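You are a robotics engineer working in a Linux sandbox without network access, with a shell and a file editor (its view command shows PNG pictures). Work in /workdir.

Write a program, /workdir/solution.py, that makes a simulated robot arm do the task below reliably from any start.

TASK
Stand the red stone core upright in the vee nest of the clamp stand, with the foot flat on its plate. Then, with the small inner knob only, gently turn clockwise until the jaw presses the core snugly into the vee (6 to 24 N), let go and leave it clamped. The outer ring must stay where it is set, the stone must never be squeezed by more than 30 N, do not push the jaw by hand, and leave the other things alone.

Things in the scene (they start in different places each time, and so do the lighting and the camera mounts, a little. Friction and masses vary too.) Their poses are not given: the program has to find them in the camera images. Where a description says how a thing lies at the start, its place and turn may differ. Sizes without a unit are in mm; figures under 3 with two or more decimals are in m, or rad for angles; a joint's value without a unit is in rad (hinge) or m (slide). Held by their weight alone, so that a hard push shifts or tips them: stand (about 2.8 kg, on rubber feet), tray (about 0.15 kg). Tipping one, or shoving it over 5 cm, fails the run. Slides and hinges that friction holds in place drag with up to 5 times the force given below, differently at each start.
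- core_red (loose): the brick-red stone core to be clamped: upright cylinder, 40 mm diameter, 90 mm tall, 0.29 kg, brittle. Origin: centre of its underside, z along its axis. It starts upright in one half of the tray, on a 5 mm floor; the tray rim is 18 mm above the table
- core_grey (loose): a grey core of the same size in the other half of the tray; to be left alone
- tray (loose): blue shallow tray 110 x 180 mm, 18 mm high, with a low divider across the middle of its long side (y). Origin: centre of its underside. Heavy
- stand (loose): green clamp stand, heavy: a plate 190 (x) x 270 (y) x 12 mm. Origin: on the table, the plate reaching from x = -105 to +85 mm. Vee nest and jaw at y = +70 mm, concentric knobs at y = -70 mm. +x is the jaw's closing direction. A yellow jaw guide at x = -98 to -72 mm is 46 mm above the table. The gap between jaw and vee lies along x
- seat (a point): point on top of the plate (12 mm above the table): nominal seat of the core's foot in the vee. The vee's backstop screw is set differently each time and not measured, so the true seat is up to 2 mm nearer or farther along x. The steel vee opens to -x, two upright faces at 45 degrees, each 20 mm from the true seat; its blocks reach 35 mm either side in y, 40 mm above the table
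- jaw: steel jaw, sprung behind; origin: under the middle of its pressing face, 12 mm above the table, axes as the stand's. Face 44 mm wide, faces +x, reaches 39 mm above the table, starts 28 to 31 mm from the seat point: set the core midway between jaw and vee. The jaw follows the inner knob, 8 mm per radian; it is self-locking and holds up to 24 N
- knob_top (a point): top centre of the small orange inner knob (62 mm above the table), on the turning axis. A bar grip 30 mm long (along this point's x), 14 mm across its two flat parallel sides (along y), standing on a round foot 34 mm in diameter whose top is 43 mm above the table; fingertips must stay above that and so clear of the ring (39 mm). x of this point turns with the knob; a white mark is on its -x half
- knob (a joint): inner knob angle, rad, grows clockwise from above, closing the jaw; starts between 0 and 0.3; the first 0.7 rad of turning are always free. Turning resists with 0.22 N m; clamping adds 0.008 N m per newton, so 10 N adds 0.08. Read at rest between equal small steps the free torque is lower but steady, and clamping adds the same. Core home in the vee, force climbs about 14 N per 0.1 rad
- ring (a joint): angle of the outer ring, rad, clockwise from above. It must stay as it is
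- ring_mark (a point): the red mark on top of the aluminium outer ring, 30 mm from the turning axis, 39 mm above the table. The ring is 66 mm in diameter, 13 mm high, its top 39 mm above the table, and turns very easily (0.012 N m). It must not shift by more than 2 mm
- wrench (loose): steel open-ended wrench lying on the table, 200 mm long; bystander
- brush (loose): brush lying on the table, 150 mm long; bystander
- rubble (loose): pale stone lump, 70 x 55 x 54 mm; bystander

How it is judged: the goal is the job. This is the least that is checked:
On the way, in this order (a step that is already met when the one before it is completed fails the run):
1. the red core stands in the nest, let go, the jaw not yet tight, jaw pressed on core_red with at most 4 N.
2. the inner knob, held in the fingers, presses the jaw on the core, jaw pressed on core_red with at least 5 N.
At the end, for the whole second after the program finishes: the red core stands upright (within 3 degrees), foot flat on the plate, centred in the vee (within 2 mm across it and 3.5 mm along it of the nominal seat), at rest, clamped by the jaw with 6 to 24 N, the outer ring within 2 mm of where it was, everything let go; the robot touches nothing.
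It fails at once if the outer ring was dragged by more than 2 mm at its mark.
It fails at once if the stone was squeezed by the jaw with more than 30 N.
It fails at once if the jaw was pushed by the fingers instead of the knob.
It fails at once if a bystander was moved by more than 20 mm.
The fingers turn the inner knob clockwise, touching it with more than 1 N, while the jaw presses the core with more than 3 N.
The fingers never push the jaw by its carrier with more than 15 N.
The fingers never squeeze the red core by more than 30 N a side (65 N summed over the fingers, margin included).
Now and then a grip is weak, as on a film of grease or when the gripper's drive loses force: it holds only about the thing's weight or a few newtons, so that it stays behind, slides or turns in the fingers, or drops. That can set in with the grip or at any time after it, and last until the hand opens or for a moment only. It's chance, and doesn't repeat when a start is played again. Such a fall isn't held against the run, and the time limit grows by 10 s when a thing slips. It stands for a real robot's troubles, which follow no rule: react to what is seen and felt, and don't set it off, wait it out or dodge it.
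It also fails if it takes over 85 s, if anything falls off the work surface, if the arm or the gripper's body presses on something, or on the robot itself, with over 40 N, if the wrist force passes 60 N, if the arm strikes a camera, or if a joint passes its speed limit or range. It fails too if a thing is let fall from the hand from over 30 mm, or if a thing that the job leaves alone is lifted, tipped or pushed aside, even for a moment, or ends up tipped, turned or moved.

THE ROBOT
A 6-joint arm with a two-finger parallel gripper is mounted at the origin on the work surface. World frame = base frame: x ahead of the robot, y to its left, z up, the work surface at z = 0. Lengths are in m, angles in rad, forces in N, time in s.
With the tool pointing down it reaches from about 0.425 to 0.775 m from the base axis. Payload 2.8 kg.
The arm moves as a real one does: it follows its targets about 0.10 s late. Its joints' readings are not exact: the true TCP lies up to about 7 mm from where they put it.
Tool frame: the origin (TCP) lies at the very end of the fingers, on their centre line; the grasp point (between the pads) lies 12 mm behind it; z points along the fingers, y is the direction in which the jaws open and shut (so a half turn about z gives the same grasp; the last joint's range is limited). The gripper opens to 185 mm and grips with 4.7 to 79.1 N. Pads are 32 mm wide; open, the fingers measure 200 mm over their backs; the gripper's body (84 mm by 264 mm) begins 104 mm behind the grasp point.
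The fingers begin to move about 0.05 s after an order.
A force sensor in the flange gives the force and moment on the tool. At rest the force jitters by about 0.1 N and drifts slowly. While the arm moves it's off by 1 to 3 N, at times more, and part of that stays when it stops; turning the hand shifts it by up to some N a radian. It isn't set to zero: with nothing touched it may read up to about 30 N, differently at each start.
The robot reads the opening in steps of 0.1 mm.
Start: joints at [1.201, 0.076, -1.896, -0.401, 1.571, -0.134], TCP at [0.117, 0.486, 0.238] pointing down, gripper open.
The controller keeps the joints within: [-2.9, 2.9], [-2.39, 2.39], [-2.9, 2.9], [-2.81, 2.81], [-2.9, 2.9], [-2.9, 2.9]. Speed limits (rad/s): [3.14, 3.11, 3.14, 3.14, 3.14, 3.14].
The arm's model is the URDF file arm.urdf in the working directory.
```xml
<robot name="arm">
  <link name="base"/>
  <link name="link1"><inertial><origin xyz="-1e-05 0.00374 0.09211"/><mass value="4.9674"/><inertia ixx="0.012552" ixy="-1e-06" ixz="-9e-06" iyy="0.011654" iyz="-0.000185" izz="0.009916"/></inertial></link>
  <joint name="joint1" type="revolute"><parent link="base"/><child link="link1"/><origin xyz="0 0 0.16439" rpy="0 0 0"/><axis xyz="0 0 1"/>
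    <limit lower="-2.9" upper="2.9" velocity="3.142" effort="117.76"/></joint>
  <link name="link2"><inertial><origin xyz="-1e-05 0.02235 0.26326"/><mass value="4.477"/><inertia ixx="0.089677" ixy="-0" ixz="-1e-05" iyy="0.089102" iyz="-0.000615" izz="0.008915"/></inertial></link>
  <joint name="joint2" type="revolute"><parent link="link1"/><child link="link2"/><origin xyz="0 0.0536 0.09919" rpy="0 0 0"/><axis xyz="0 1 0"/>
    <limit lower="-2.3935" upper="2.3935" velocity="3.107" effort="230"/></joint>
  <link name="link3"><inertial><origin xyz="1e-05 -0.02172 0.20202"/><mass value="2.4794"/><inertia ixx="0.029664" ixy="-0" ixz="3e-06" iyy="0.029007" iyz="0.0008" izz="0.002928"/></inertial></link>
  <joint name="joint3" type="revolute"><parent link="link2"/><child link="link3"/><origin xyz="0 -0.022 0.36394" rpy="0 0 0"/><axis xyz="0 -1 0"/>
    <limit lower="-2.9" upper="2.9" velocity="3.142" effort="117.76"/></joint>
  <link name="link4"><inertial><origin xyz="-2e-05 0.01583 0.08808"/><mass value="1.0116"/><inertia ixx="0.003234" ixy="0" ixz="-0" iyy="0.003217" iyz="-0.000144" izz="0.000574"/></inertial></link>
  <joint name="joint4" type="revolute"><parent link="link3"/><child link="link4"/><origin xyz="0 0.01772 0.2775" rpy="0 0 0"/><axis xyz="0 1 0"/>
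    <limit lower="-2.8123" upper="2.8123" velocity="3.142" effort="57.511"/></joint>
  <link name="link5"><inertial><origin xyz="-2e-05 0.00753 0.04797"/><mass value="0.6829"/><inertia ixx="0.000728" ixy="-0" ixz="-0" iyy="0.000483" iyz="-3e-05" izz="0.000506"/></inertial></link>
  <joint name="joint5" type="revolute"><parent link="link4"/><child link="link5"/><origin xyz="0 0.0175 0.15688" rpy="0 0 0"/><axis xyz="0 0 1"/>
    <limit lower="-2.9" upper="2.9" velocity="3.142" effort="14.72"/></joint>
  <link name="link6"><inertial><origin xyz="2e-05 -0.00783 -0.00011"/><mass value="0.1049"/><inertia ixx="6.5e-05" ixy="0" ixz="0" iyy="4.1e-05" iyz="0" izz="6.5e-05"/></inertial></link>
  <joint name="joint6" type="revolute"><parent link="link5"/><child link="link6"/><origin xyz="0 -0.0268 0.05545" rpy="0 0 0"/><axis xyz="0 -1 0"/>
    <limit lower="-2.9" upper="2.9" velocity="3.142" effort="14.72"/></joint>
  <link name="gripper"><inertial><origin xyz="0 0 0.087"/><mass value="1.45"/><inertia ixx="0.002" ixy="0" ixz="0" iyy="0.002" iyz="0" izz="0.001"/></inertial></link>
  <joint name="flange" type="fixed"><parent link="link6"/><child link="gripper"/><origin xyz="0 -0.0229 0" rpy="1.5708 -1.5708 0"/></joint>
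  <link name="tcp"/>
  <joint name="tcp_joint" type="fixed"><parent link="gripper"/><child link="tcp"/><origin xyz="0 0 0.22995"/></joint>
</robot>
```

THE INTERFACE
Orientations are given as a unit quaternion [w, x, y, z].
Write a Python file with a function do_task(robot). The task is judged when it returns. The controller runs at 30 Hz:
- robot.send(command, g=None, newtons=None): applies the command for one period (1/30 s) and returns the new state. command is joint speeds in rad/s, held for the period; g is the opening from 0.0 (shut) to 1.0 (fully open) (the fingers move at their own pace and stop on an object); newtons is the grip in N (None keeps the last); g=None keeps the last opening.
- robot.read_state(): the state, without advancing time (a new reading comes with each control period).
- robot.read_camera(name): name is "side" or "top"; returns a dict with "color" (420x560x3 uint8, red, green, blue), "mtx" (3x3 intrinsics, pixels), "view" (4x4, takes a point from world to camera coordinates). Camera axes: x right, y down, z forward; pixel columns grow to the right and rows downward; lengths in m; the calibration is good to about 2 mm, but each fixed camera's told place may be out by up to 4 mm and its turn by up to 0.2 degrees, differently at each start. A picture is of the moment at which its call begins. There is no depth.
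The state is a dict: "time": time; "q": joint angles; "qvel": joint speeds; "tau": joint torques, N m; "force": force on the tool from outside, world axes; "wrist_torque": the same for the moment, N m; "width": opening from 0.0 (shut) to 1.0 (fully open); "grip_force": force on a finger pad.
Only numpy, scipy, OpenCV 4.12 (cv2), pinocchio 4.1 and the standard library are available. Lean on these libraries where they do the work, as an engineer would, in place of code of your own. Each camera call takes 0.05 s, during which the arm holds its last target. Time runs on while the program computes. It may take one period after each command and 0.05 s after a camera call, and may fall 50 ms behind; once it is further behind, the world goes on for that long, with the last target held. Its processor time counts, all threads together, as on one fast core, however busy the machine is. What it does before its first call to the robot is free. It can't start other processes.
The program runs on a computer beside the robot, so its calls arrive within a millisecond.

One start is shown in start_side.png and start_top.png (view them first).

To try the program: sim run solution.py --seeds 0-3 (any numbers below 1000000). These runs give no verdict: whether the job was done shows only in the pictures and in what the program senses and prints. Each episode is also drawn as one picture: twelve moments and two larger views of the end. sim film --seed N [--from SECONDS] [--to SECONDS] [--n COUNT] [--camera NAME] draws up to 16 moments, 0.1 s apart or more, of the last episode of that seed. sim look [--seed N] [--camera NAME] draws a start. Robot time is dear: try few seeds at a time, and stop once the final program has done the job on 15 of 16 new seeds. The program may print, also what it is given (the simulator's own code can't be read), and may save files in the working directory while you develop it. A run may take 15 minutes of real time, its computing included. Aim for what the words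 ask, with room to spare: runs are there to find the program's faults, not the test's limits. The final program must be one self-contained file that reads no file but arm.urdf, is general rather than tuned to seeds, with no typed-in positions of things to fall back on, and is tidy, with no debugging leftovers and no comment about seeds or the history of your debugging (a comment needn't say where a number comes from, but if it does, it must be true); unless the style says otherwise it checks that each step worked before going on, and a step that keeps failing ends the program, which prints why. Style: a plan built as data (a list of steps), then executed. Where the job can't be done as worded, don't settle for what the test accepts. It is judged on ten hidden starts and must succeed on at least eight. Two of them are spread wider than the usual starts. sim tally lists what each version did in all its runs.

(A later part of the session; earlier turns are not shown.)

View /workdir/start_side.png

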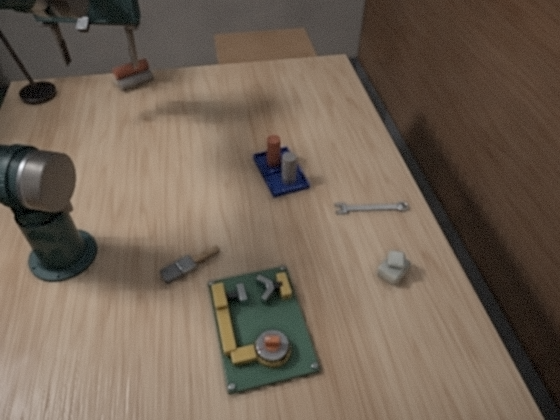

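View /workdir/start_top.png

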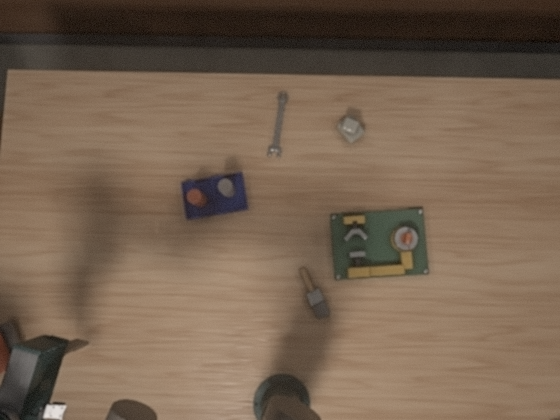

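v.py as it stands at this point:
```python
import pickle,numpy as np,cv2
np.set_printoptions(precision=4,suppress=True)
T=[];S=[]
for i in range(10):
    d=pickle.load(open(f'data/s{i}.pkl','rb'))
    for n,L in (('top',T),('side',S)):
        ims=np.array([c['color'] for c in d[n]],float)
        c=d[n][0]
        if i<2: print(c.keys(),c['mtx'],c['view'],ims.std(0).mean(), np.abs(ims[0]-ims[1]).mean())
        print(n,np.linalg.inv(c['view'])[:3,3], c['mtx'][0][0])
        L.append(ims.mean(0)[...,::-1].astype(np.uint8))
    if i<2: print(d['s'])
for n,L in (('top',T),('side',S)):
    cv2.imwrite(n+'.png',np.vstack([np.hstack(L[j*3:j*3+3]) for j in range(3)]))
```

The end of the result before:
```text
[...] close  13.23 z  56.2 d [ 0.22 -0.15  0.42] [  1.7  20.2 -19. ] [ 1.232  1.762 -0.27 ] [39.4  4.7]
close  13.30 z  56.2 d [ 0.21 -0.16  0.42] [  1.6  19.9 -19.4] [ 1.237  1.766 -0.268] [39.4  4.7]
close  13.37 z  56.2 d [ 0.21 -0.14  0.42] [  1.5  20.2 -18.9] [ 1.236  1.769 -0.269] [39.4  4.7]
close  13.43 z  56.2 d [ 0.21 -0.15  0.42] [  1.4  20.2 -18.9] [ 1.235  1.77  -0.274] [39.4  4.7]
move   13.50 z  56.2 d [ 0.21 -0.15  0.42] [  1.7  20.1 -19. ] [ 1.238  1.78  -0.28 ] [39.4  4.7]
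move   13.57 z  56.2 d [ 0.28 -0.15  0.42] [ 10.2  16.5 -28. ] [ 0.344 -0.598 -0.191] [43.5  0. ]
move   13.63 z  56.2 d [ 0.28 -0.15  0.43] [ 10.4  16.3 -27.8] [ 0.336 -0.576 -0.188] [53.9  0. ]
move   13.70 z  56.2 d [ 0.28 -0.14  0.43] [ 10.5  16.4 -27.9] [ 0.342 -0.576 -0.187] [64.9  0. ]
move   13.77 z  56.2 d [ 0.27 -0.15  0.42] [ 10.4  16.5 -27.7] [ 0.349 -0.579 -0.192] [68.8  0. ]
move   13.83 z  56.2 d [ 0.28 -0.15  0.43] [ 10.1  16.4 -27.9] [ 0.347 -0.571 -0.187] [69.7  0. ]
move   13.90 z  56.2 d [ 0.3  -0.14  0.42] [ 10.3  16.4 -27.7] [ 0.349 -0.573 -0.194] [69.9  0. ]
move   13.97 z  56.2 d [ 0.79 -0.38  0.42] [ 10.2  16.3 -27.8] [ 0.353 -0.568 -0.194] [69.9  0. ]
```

```bash
cd /workdir; cat > solution.py <<'E'
"""Stand the red core in the vee nest and clamp it with the inner knob.

The top camera gives the layout. Camera and arm disagree by more than the nest's
clearance, so the fingers first feel for the knob and the difference is applied to
everything seen. The clamping force is read from the wrist moment between small
turns of the knob. The job is the list PLAN at the end of the file.
"""
from collections import Counter, namedtuple

import cv2
import numpy as np
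import pinocchio as pin
from scipy.optimize import least_squares
from scipy.spatial.transform import Rotation

cv2.setNumThreads(1)

UP = np.array([0.0, 0.0, 1.0])
DT = 1 / 30
FULL_OPENING = 0.185
LIGHT_GRIP, CORE_GRIP, KNOB_GRIP = 4.7, 22.0, 70.0

CORE_RADIUS, CORE_HEIGHT = 0.020, 0.090
TRAY_FLOOR = 0.005
PLATE_TOP, VEE_TOP, KNOB_TOP = 0.012, 0.040, 0.062
BAR_LENGTH, BAR_WIDTH = 0.030, 0.014
MOMENT_PER_NEWTON = 0.008

# Places in the stand's own frame.
PLATE_CENTRE = np.array([-0.010, 0.0])
BOLTS = np.array([[-0.095, -0.125], [-0.095, 0.125], [0.075, 0.125], [0.075, -0.125]])
KNOB = np.array([0.0, -0.070])
SEAT = np.array([0.0, 0.070])
MIDWAY = SEAT - [0.005, 0.0]

TIPS_ABOVE_FOOT = 0.040
TIPS_BELOW_KNOB_TOP = 0.013
CARRY_HEIGHT = 0.062
TRAVEL_HEIGHT = 0.125
KNOB_STEP = 0.03


class StepFailed(Exception):
    """A step's own check showed that it did not work."""


def rot2(angle):
    c, s = np.cos(angle), np.sin(angle)
    return np.array([[c, -s], [s, c]])


def at(xy, z):
    return np.array([xy[0], xy[1], z])


def bearing(v):
    return np.arctan2(v[1], v[0])


def nearest(angle, reference, period):
    """The equivalent of angle, modulo period, that is closest to reference."""
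    return angle + period * np.round((reference - angle) / period)


# ---------------------------------------------------------------- seeing

class Frame(namedtuple("Frame", "origin yaw")):
    """The pose of something flat on the table."""

    def world(self, local):
        return self.origin + np.asarray(local) @ rot2(self.yaw).T

    def local(self, world):
        return (np.asarray(world) - self.origin) @ rot2(self.yaw)


class Picture:
    """A few averaged frames, with colour ratios that do not depend on shading."""

    def __init__(self, robot, camera):
        shots = [robot.read_camera(camera) for _ in range(4)]
        self.rgb = np.mean([shot["color"] for shot in shots], axis=0, dtype=np.float32)
        self.projection = np.array(shots[0]["mtx"]) @ np.array(shots[0]["view"])[:3]
        red, green, blue = cv2.split(np.log(self.rgb + 4))
        self.redness, self.yellowness = red - green, green - blue
        self.redness -= np.median(self.redness[120:330:3, 130:430:3])
        self.yellowness -= np.median(self.yellowness[120:330:3, 130:430:3])

    def homography(self, z):
        p = self.projection
        return np.c_[p[:, :2], p[:, 2] * z + p[:, 3]]

    def project(self, points):
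        image = np.asarray(points) @ self.projection[:, :3].T + self.projection[:, 3]
        return image[..., :2] / image[..., 2:]

    def on_plane(self, pixels, z):
        pixels = np.array(pixels, float).reshape(-1, 1, 2)
        return cv2.perspectiveTransform(pixels, np.linalg.inv(self.homography(z)))[:, 0]

    def patch(self, channel, frame, z, half, pitch):
        """A square of the plane at height z around frame, 2 * half + 1 samples wide."""
        grid = np.eye(3)
        grid[:2, :2] = rot2(frame.yaw) * pitch
        grid[:2, 2] = frame.world([-half * pitch] * 2)
        return cv2.warpPerspective(channel, self.homography(z) @ grid, (2 * half + 1,) * 2,
                                   flags=cv2.INTER_CUBIC | cv2.WARP_INVERSE_MAP)

    def blobs(self, mask, min_area):
        """Pixel lists of the mask's regions in front of the robot, largest first."""
        _, labels, stats, centres = cv2.connectedComponentsWithStats(mask.astype(np.uint8))
        ground, areas = self.on_plane(centres, 0.03), stats[:, cv2.CC_STAT_AREA]
        wanted = (areas >= min_area) & (ground[:, 0] > 0.2) & (np.hypot(*ground.T) < 0.88)
        return [cv2.findNonZero((labels == k).astype(np.uint8))[:, 0]
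                for k in np.argsort(-areas) if k and wanted[k]]


def find_rectangle(top, mask, z, size, name):
    """Centre and turn (x along the short side) of a coloured rectangle of known size."""
    for blob in top.blobs(mask, 400):
        centre, sides, degrees = cv2.minAreaRect(np.float32(top.on_plane(blob, z) * 1000))
        if np.allclose(np.sort(sides) / 1000, size, atol=0.02):
            return Frame(np.array(centre) / 1000, np.radians(degrees - 90 * (sides[0] > sides[1])))
    raise StepFailed(f"the {name} is not in view")


def find_stand(top):
    """The green plate, pointed by its yellow housings and refined on its corner bolts."""
    green = (top.redness < -0.15) & (top.yellowness > -0.25)
    plate = find_rectangle(top, green, PLATE_TOP, (0.190, 0.270), "stand")
    yellow = top.patch(top.yellowness, plate, VEE_TOP, 19, 0.005)
    if yellow[:, :5].mean() < yellow[:, -5:].mean():
        plate = Frame(plate.origin, plate.yaw + np.pi)
    stand = Frame(plate.world(-PLATE_CENTRE), plate.yaw)
    blue, pitch = top.rgb[..., 2].copy(), 0.0005
    for _ in range(2):
        seen = []
        for bolt in stand.world(BOLTS):
            spot = Frame(bolt, stand.yaw)
            patch = top.patch(blue, spot, PLATE_TOP + 0.003, 40, pitch)
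            shine = cv2.GaussianBlur(patch, (0, 0), 4) - cv2.GaussianBlur(patch, (0, 0), 7)
            peak = np.array(cv2.minMaxLoc(shine[28:53, 28:53])[3])
            seen.append(spot.world((peak - 12) * pitch))
        yaw = np.angle(np.vdot((BOLTS - PLATE_CENTRE) @ [1, 1j], np.dot(seen, [1, 1j])))
        stand = Frame(np.mean(seen, axis=0) - rot2(yaw) @ PLATE_CENTRE, yaw)
    if np.abs(stand.world(BOLTS) - seen).max() > 0.004:
        raise StepFailed("the stand's bolts do not match its plate")
    return stand


def find_knob_angle(top, stand):
    """Clockwise angle of the bar: the direction in which its bright top is sharpest."""
    red = top.rgb[..., 0].copy()

    def sharpness(angle):
        bar = Frame(stand.world(KNOB), stand.yaw - angle)
        profile = top.patch(red, bar, KNOB_TOP, 11, 0.001).mean(axis=1)
        return np.sum(np.diff(profile) ** 2)

    return max(np.linspace(0.0, 0.3, 16), key=sharpness)


Core = namedtuple("Core", "centre axis")
COMPASS = np.array([rot2(a)[:, 0] for a in np.linspace(0, 2 * np.pi, 24, endpoint=False)])


def outline(pixels):
    """How far a set of pixels reaches in each direction of COMPASS."""
    return (pixels @ COMPASS.T).max(axis=0)


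def core_outline(picture, core):
    across = np.linalg.svd(core.axis[None])[2][1:]
    rim, half = core.centre + CORE_RADIUS * COMPASS @ across, core.axis * CORE_HEIGHT / 2
    return outline(picture.project(np.r_[rim - half, rim + half]))


def red_blob(picture, stand):
    knob = picture.project(at(stand.world(KNOB), KNOB_TOP - 0.01))
    for blob in picture.blobs(picture.redness > 0.17, 60):
        if np.linalg.norm(blob.mean(axis=0) - knob) > 8:
            return blob
    raise StepFailed("the red core is not in view")


def fit_upright(top, blob, floor):
    """The upright core that best fits the blob, and the misfit in pixels."""
    z, seen = floor + CORE_HEIGHT / 2, outline(blob)

    def misfit(xy):
        error = core_outline(top, Core(at(xy, z), UP)) - seen
        return error - error.mean()

    fit = least_squares(misfit, top.on_plane(blob.mean(axis=0), z)[0], max_nfev=10)
    return Core(at(fit.x, z), UP), fit.fun.std()


def find_tray(top):
    return find_rectangle(top, top.yellowness < -0.45, 0.015, (0.110, 0.180), "tray")


# ---------------------------------------------------------------- moving and feeling

class Arm:
    """Cartesian control of the TCP. The hand points down unless given a pitch."""

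    def __init__(self, robot):
        self.model = pin.buildModelFromUrdf("arm.urdf")
        self.data = self.model.createData()
        self.tcp = self.model.getFrameId("tcp")
        self.robot, self.state = robot, robot.read_state()
        self.q = np.array(self.state["q"])
        pose = self.forward(self.q)
        self.position, self.yaw, self.pitch = pose.translation, bearing(pose.rotation[:, 0]), 0.0
        self.opening, self.newtons = FULL_OPENING, CORE_GRIP

    @property
    def width(self):
        return self.state["width"] * FULL_OPENING

    @property
    def wrench(self):
        return np.r_[self.state["force"], self.state["wrist_torque"]]

    def forward(self, q):
        pin.framesForwardKinematics(self.model, self.data, q)
        return self.data.oMf[self.tcp].copy()

    def inverse(self, position, yaw, pitch, iterations=3):
        turn = Rotation.from_euler("xyz", [np.pi, pitch, yaw]).as_matrix()
        goal, q = pin.SE3(turn, position), self.q.copy()
        for _ in range(iterations):
            error = pin.log6(self.forward(q).actInv(goal)).vector
            q += np.linalg.solve(pin.computeFrameJacobian(self.model, self.data, q, self.tcp), error)
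        return q

    def tick(self):
        """Command the present target for one period."""
        q = self.inverse(self.position, self.yaw, self.pitch)
        self.state = self.robot.send((q - self.q) / DT, self.opening / FULL_OPENING, self.newtons)
        self.q = q

    def rest(self, seconds, samples=4):
        """Hold still; returns the mean wrench of the last few periods."""
        readings = []
        for _ in range(round(seconds / DT)):
            self.tick()
            readings.append(self.wrench)
        return np.mean(readings[-samples:], axis=0)

    def move(self, position=None, yaw=None, pitch=None, speed=0.5, spin=2.0, watch=None):
        """A smooth straight move with the given peak speeds; watch is called each period."""
        start = np.r_[self.position, self.yaw, self.pitch]
        change = np.r_[self.position if position is None else position,
                       self.yaw if yaw is None else yaw,
                       self.pitch if pitch is None else pitch] - start
        length, angle = np.linalg.norm(change[:3]), np.linalg.norm(change[3:])
        seconds = max(np.pi / 2 * max(length / speed, angle / spin),
                      2.2 * np.sqrt(length), 0.7 * np.sqrt(angle))
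        for phase in np.linspace(0, np.pi, int(seconds / DT) + 2)[1:]:
            target = start + change * (1 - np.cos(phase)) / 2
            self.position, self.yaw, self.pitch = target[:3], target[3], target[4]
            self.tick()
            if watch:
                watch()

    def move_to_height(self, z, **options):
        self.move(at(self.position, z), **options)

    def touch_down(self, lowest, speed, newtons=3.0, watch=None):
        """Sink until something pushes back; returns whether it did above lowest."""
        forces = [self.rest(0.3)[2]] * 12
        while self.position[2] > lowest:
            self.position = self.position - UP * speed * DT
            self.tick()
            if watch:
                watch()
            forces.append(self.wrench[2])
            if forces[-1] - np.median(forces[-40:]) > newtons:
                return True
        return False

    def fingers(self, opening, newtons):
        """Order the fingers and wait until they stand still; returns the width."""
        self.opening, self.newtons = opening, newtons
        self.rest(0.15)
        for _ in range(60):
            before = self.width
            self.rest(2 * DT)
            if abs(self.width - before) < 0.0003 or abs(self.width - opening) < 0.0015:
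                break
        return self.width


def easy_yaw(yaw, place, period=np.pi, lean=0.0):
    """The equivalent hand yaw that keeps the last joint nearest the middle of its range."""
    return nearest(yaw, bearing(place) + lean, period)


class Job:
    """What has been learnt about the scene so far."""

    def __init__(self, robot):
        self.robot, self.arm = robot, Arm(robot)
        self.stand = self.tray = self.core = None
        self.shift = np.zeros(3)
        self.knob = self.bar_yaw = None


# ---------------------------------------------------------------- the steps

def survey(job):
    top = Picture(job.robot, "top")
    job.stand, job.tray = find_stand(top), find_tray(top)
    job.core, misfit = fit_upright(top, red_blob(top, job.stand), TRAY_FLOOR)
    job.bar_yaw = easy_yaw(job.stand.yaw - find_knob_angle(top, job.stand),
                           job.stand.world(KNOB), lean=0.8)


def gauge_bar(arm, centre, size):
    """Touch two opposite faces of the bar with the fingers; returns the corrected centre."""
    direction = rot2(arm.yaw)[:, 1]
    faces, offset = {}, 0.0
    for _ in range(4):
        arm.move(centre + at(direction * offset, 0))
        free = arm.rest(0.25)
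        width = arm.fingers(0.0, LIGHT_GRIP)
        if width < size - 0.003:
            raise StepFailed("the fingers missed the knob")
        side = 1 if (arm.rest(0.1) - free)[:2] @ direction > 0 else -1
        faces[side] = offset + side * width / 2
        offset = faces[side] - side * (size / 2 - 0.003)
        arm.fingers(width + 0.020, LIGHT_GRIP)
        if len(faces) == 2:
            print("gauge", size, faces[1] - faces[-1], (faces[1] + faces[-1]) / 2)
            if abs(faces[1] - faces[-1] - size) < 0.006:
                return centre + at(direction * (faces[1] + faces[-1]) / 2, 0)
    raise StepFailed("the knob does not feel the size it should")


def feel_for_knob(job):
    arm, seen = job.arm, at(job.stand.world(KNOB), KNOB_TOP)
    arm.move_to_height(max(arm.position[2], TRAVEL_HEIGHT))
    arm.opening = 0.0
    arm.move(at(seen, TRAVEL_HEIGHT), job.bar_yaw + np.pi / 2)
    arm.move_to_height(KNOB_TOP + 0.011)
    if not arm.touch_down(KNOB_TOP - 0.012, 0.009):
        raise StepFailed("the top of the knob was not felt")
    centre = at(seen, arm.position[2] + 0.001 - TIPS_BELOW_KNOB_TOP)
    arm.move_to_height(arm.position[2] + 0.005)
    arm.rest(0.1)
    arm.fingers(0.075, LIGHT_GRIP)
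    centre = gauge_bar(arm, centre, BAR_LENGTH)
    arm.fingers(0.075, LIGHT_GRIP)
    arm.move(centre, job.bar_yaw)
    job.knob = gauge_bar(arm, centre, BAR_WIDTH)
    job.shift = job.knob + UP * TIPS_BELOW_KNOB_TOP - seen
    print("shift", job.shift)
    arm.move_to_height(TRAVEL_HEIGHT)


def check_hold(arm):
    if abs(arm.width - 2 * CORE_RADIUS) > 0.003:
        raise StepFailed("the core is not between the fingers")


def pick_core(job):
    arm = job.arm
    grasp = job.core.centre + job.shift + UP * (TIPS_ABOVE_FOOT - CORE_HEIGHT / 2)
    yaw = nearest(job.tray.yaw + np.pi / 4, job.bar_yaw, np.pi / 2)
    arm.opening = 0.070
    arm.move(at(grasp, TRAVEL_HEIGHT), easy_yaw(yaw + np.pi / 2, grasp))
    arm.move(grasp, speed=0.15)
    arm.rest(0.2)
    arm.fingers(0.030, LIGHT_GRIP)
    check_hold(arm)
    arm.fingers(0.065, LIGHT_GRIP)
    arm.move(yaw=yaw)
    arm.fingers(0.030, LIGHT_GRIP)
    arm.fingers(0.0, CORE_GRIP)
    check_hold(arm)


def carry_core(job):
    arm = job.arm
    watch = lambda: check_hold(arm)
    z = 0.11 + TIPS_ABOVE_FOOT + job.shift[2]
    arm.move_to_height(z, speed=0.15, watch=watch)
    arm.move(at(job.stand.world(MIDWAY) + job.shift[:2], z), easy_yaw(job.stand.yaw, job.stand.origin), speed=0.2, watch=watch)


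def set_core_down(job):
    arm = job.arm
    watch = lambda: check_hold(arm)
    z = TIPS_ABOVE_FOOT + job.shift[2]
    arm.move_to_height(z + VEE_TOP + 0.005, watch=watch)
    if arm.touch_down(z + PLATE_TOP + 0.003, 0.015, watch=watch):
        raise StepFailed("early")
    if not arm.touch_down(z + PLATE_TOP - 0.008, 0.006, watch=watch):
        raise StepFailed("no plate")
    print("plate", arm.position[2] - z - PLATE_TOP)
    arm.fingers(0.07, LIGHT_GRIP)
    arm.move_to_height(TRAVEL_HEIGHT)


def look_at_nest(job):
    arm = job.arm
    arm.move_to_height(TRAVEL_HEIGHT)
    angle = bearing(job.stand.world(SEAT)) + 0.55
    arm.move(at(rot2(angle) @ [0.47, 0], 0.14), angle)
    arm.rest(0.1)
    top = Picture(job.robot, "top")
    core, misfit = fit_upright(top, red_blob(top, job.stand), PLATE_TOP)
    print("nest", job.stand.local(core.centre[:2]) - SEAT, misfit)


def tighten(job):
    arm = job.arm
    arm.opening = 0.04
    arm.move(at(job.knob, TRAVEL_HEIGHT), job.bar_yaw)
    arm.move(job.knob, speed=0.15)
    zero = arm.rest(0.5, 8)
    print("w", arm.fingers(0.0, LIGHT_GRIP), arm.fingers(0.0, KNOB_GRIP))

    def comply():
        arm.position = arm.position + (arm.wrench - zero)[:3] * 3e-6

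    arm.move(yaw=arm.yaw - 0.4, spin=0.6)
    moments = []
    while job.bar_yaw - arm.yaw < 2.0:
        arm.move(yaw=arm.yaw - KNOB_STEP)
        load = arm.rest(0.4, 6) - zero
        arm.position = arm.position + load[:3] / 80e3
        moments.append(load[5])
        print(round(job.bar_yaw - arm.yaw, 2), load.round(3), round(arm.width * 1000, 1), round(arm.state["grip_force"]))
        if len(moments) > 7 and moments[-1] - np.median(moments[-14:-4]) > 10.5 * MOMENT_PER_NEWTON:
            break
    arm.fingers(0.04, KNOB_GRIP)


PLAN = [survey, feel_for_knob, pick_core, carry_core, set_core_down, look_at_nest, tighten, look_at_nest]


def do_task(robot):
    job = Job(robot)
    for step in PLAN:
        print(round(robot.read_state()["time"], 1), step.__name__)
        step(job)
E
cat > wrap.py <<'E'

import pickle as _pk
np.set_printoptions(precision=4,suppress=True,linewidth=160)
class _Rec:
    def __init__(s,r): s.r=r; s.log=[]; s.pics=[]
    def read_state(s): return s.r.read_state()
    def read_camera(s,n):
        c=s.r.read_camera(n); s.pics.append((s.r.read_state()['time'],n,c)); return c
    def send(s,c,g=None,newtons=None):
        st=s.r.send(c,g,newtons); s.log.append((st,c,g,newtons)); return st
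_do=do_task
def do_task(robot):
    r=_Rec(robot)
    try: _do(r)
    finally:
        k=int(abs(r.pics[0][2]['view'][0][3])*1e7); print('LOG',k)
        _pk.dump((r.log,r.pics),open(f'data/r{k}.pkl','wb'))
E
cat > go.sh <<'E'
#!/bin/bash
cat solution.py $2 wrap.py > dev.py; sim run dev.py --seeds $1 > out.txt
awk '/^seed [0-9]+:/{s=$2+0} /LOG/{system("mv data/r"$2".pkl data/run"s".pkl")}' out.txt; grep -v -e LOG -e printed: out.txt | sed 's/(forces.*limit)//'
E
chmod +x go.sh
cat > t.py <<'E'
import pickle,time,numpy as np
from solution import *
class R:
    def __init__(s,d): s.d=d;s.i=0
    def read_camera(s,n): s.i+=1; return s.d[n][s.i%6]
for i in range(10):
    r=R(pickle.load(open(f'data/s{i}.pkl','rb')));t=time.time()
    top=Picture(r,'top');st=find_stand(top);tr=find_tray(top);c,m=fit_upright(top,red_blob(top,st),.005)
    print(i,st.origin.round(4),round(st.yaw,3),round(find_knob_angle(top,st),2),tr.local(c.centre[:2]).round(3),round(m,2),round(time.time()-t,3),[len(b) for b in Picture(r,'side').blobs(Picture(r,'side').redness>.17,60)])
E
python3 t.py && ./go.sh 0-1
```

```text
0 [ 0.5429 -0.1567] -0.29 0.2 [0.016 0.047] 0.3 0.083 [302, 125]
1 [0.5806 0.2725] 0.27 0.3 [-0.006 -0.05 ] 0.26 0.043 [556, 96]
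2 [ 0.515  -0.1218] 0.052 0.06 [0.001 0.05 ] 0.27 0.026 [275, 73]
3 [0.6174 0.2183] 0.051 0.28 [-0.011  0.044] 0.35 0.028 [231, 60]
4 [ 0.5815 -0.198 ] -0.256 0.04 [-0.014 -0.05 ] 0.34 0.031 [372, 149]
5 [0.5801 0.1693] -0.129 0.04 [0.009 0.048] 0.91 0.037 [448, 76]
6 [ 0.52  -0.083] -0.07 0.12 [ 0.01  -0.049] 0.33 0.032 [402, 116]
7 [0.4946 0.2924] -0.162 0.18 [0.001 0.041] 0.28 0.03 [325]
8 [ 0.553  -0.0837] 0.17 0.14 [-0.     0.041] 0.37 0.029 [253, 103]
9 [0.6076 0.231 ] 0.164 0.0 [-0.003 -0.041] 0.65 0.029 [399, 75]
seed 0: ran (51.3 s, 0.07 s of it while the program computed)
  peaks : {'wrist_N': 14.21, 'joint_speed': 0.61}
    0.0 survey
    0.2 feel_for_knob
    gauge 0.03 0.0291389099577419 -0.00045565608408278287
    gauge 0.014 0.011084082782533318 -0.00479843428323762
    shift [-0.0019 -0.0044  0.0036]
    12.3 pick_core
    17.6 carry_core
    22.1 set_core_down
    plate -0.0005999999999999998
    26.8 look_at_nest
    nest [-0.0052 -0.0002] 0.4839293402664805
    28.4 tighten
    w 0.014168165565066638 0.013711127966193523
    0.43 [-5.732 -5.31   1.614 -0.456  0.805  0.288] 13.7 70
    0.46 [-6.401 -6.828  1.112 -0.814  0.981  0.293] 13.7 70
    0.49 [-6.719 -7.415  1.279 -0.849  1.029  0.292] 13.7 70
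    0.52 [-7.117 -7.176  2.437 -0.836  1.061  0.299] 13.7 70
    0.55 [-7.513 -7.455  1.335 -0.843  1.114  0.3  ] 13.7 70
    0.58 [-6.497 -7.528  3.382 -0.727  0.762  0.297] 13.7 70
    0.61 [-4.547 -7.364  4.029 -0.746  0.378  0.303] 13.7 70
    0.64 [-5.764 -6.442  4.299 -0.459  0.401  0.294] 13.7 70
    0.67 [-3.843 -8.51   5.702 -0.736 -0.008  0.294] 13.7 70
    0.7 [-4.83  -8.156  5.708 -0.707  0.053  0.301] 13.7 70
    0.73 [-4.108 -6.878  6.109 -0.37   0.124  0.297] 13.7 70
    0.76 [-5.184 -6.765  5.706 -0.35   0.194  0.303] 13.7 70
    0.79 [-5.913 -6.507  6.058 -0.33   0.25   0.311] 13.7 70
    0.82 [-6.503 -5.168  6.209 -0.047  0.353  0.313] 13.7 70
    0.85 [-7.2   -4.988  6.904 -0.024  0.404  0.316] 13.7 70
    0.88 [-8.058 -5.634  7.017 -0.027  0.463  0.312] 13.7 70
    0.91 [-6.646 -4.931  7.887  0.019  0.102  0.319] 13.7 70
    0.94 [-4.044 -7.446  3.919 -0.374 -0.545  0.31 ] 13.7 70
    0.97 [-4.405 -7.425  4.745 -0.351 -0.505  0.311] 13.7 70
    1.0 [-5.42  -6.148  5.312 -0.054 -0.383  0.314] 13.7 70
    1.03 [ 0.04  -7.663 -4.294 -0.501 -1.962  0.305] 13.7 70
    1.06 [-0.123 -7.855 -4.967 -0.486 -1.916  0.324] 13.7 70
    1.09 [-0.838 -7.811 -4.423 -0.467 -1.869  0.325] 13.7 70
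    1.12 [-1.092 -7.967 -4.592 -0.444 -1.819  0.331] 13.7 70
    1.15 [-1.708 -6.083 -3.494 -0.142 -1.724  0.362] 13.7 70
    1.18 [-2.39  -6.544 -3.846 -0.133 -1.663  0.384] 13.7 70
    1.21 [-2.155 -6.181 -3.367 -0.103 -1.64   0.42 ] 13.7 70
    47.4 look_at_nest
    nest [ 0.0005 -0.0002] 0.41051638216496167
seed 1: ran (46.7 s)
  peaks : {'wrist_N': 13.89, 'joint_speed': 0.61}
    0.0 survey
    0.2 feel_for_knob
    gauge 0.03 0.028910391158305345 -0.0006270451836602013
    gauge 0.014 0.011255471882110738 -0.007169316827391919
    shift [ 0.0004 -0.0072  0.0036]
    11.6 pick_core
    16.5 carry_core
    21.7 set_core_down
    plate -0.0005999999999999998
    26.4 look_at_nest
    nest [-0.0103  0.0001] 0.5670037905701569
    28.1 tighten
    w 0.014396684364503195 0.013711127966193523
    0.43 [-6.966  0.283  5.927 -0.209  1.108  0.255] 13.7 70
    0.46 [-6.931  0.534  5.996 -0.166  1.078  0.256] 13.7 70
    0.49 [-6.47   1.023  5.176 -0.11   1.054  0.266] 13.7 70
    0.52 [-6.753  0.252  5.765 -0.213  0.993  0.259] 13.7 70
    0.55 [-5.168  1.008  6.049 -0.105  0.737  0.278] 13.7 70
    0.58 [-5.994  1.138  5.883 -0.057  0.705  0.266] 13.7 70
    0.61 [-5.648  2.065  6.305 -0.02   0.658  0.279] 13.7 70
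    0.64 [-5.229  2.01   5.518  0.034  0.622  0.28 ] 13.7 70
    0.67 [-5.029  1.711  6.196 -0.071  0.553  0.283] 13.7 70
    0.7 [-3.762  2.655  6.337  0.046  0.257  0.294] 13.7 70
    0.73 [-3.465  3.239  6.1    0.096  0.21   0.301] 13.7 70
    0.76 [-3.418  3.831  6.527  0.136  0.159  0.304] 13.7 70
    0.79 [-3.592  4.224  6.526  0.179  0.107  0.307] 13.7 70
    0.82 [-3.375  4.57   5.975  0.229  0.056  0.314] 13.7 70
    0.85 [-3.453  3.906  5.92   0.123 -0.015  0.331] 13.7 70
    0.88 [-2.696  4.445  5.59   0.169 -0.078  0.35 ] 13.7 70
    0.91 [-2.839  4.742  6.067  0.206 -0.137  0.349] 13.7 70
    0.94 [-2.55   4.389  6.024  0.24  -0.197  0.371] 13.7 70
    0.97 [ 6.898  6.872 -5.973  0.706 -2.642  0.41 ] 13.7 70
    42.8 look_at_nest
    nest [-0.0043  0.0007] 0.34134934067914435
seed 0 drawn, picture: /workdir/pics/film_14_0.png
seed 1 drawn, picture: /workdir/pics/film_14_1.png
2 run
```

```bash
cd /workdir; cat > plot.py <<'E'
import pickle,sys,numpy as np,cv2,pinocchio as pin
m=pin.buildModelFromUrdf('arm.urdf');d=m.createData();f=m.getFrameId('tcp')
def fk(q): pin.framesForwardKinematics(m,d,np.array(q));T=d.oMf[f];return np.r_[T.translation*1e3,np.arctan2(T.rotation[1,0],T.rotation[0,0])]
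def load(s):
    log,pics=pickle.load(open(f'data/run{s}.pkl','rb'))
    g=lambda k:np.array([l[0][k] for l in log])
    D={k:g(k) for k in log[0][0]};D['qc']=D['q'][0]+np.cumsum([l[1] for l in log],0)/30
    D['p']=np.array([fk(q) for q in D['q']]);D['pc']=np.array([fk(q) for q in D['qc']]);D['pics']=pics
    return D
def panel(t,ys,name,W=1500,H=170):
    im=np.full((H,W,3),255,np.uint8);ys=np.array(ys).reshape(len(t),-1);lo,hi=ys.min(),ys.max()+1e-9
    X=lambda x:70+(x-t[0])/(t[-1]-t[0])*(W-80)
    for s in range(int(t[0])+1,int(t[-1])+1):
        cv2.line(im,(int(X(s)),0),(int(X(s)),H),(225,)*3);cv2.putText(im,str(s),(int(X(s)),H-2),0,.35,0)
    for v in np.linspace(lo,hi,5):
        y=int(H-14-(v-lo)/(hi-lo)*(H-24));cv2.line(im,(70,y),(W,y),(225,)*3);cv2.putText(im,f'{v:.3f}',(0,y+3),0,.4,0)
    for y,c in zip(ys.T,[(0,0,220),(0,150,0),(220,0,0),(0,160,200),(200,0,200),(0,0,0)]):
        cv2.polylines(im,[np.c_[X(t),H-14-(y-lo)/(hi-lo)*(H-24)].astype(np.int32)],False,c,1,cv2.LINE_AA)
    cv2.putText(im,name,(80,14),0,.5,0);return im
if __name__=='__main__':
    D=load(sys.argv[1]);k=(D['time']>=float(sys.argv[2]))&(D['time']<=float(sys.argv[3]));t=D['time'][k]
    P=[panel(t,D['force'][k]-D['force'][k][0],'F'),panel(t,(D['wrist_torque'][k]-D['wrist_torque'][k][0])[:,:2],'Mxy'),panel(t,D['wrist_torque'][k,2],'Mz',H=260),panel(t,D['tau'][k,5],'tau6'),
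       panel(t,(D['p']-D['pc'])[k,:3].clip(-3,3),'p-pc'),panel(t,(D['pc'][k,:3]-np.median(D['pc'][k,:3],0)).clip(-3,3),'pc'),panel(t,D['pc'][k,2],'z',H=100),panel(t,np.c_[D['q'][k,5],D['qc'][k,5]],'q6',H=100),panel(t,np.c_[D['width'][k]*185,D['grip_force'][k]].clip(0,80),'w,grip')]
    cv2.imwrite('z.png',np.vstack(P))
E
python3 plot.py 1 30 44; cp z.png z2.png; python3 plot.py 1 3 28
```

View /workdir/z2.png

View /workdir/z.png

View /workdir/pics/film_14_1.png

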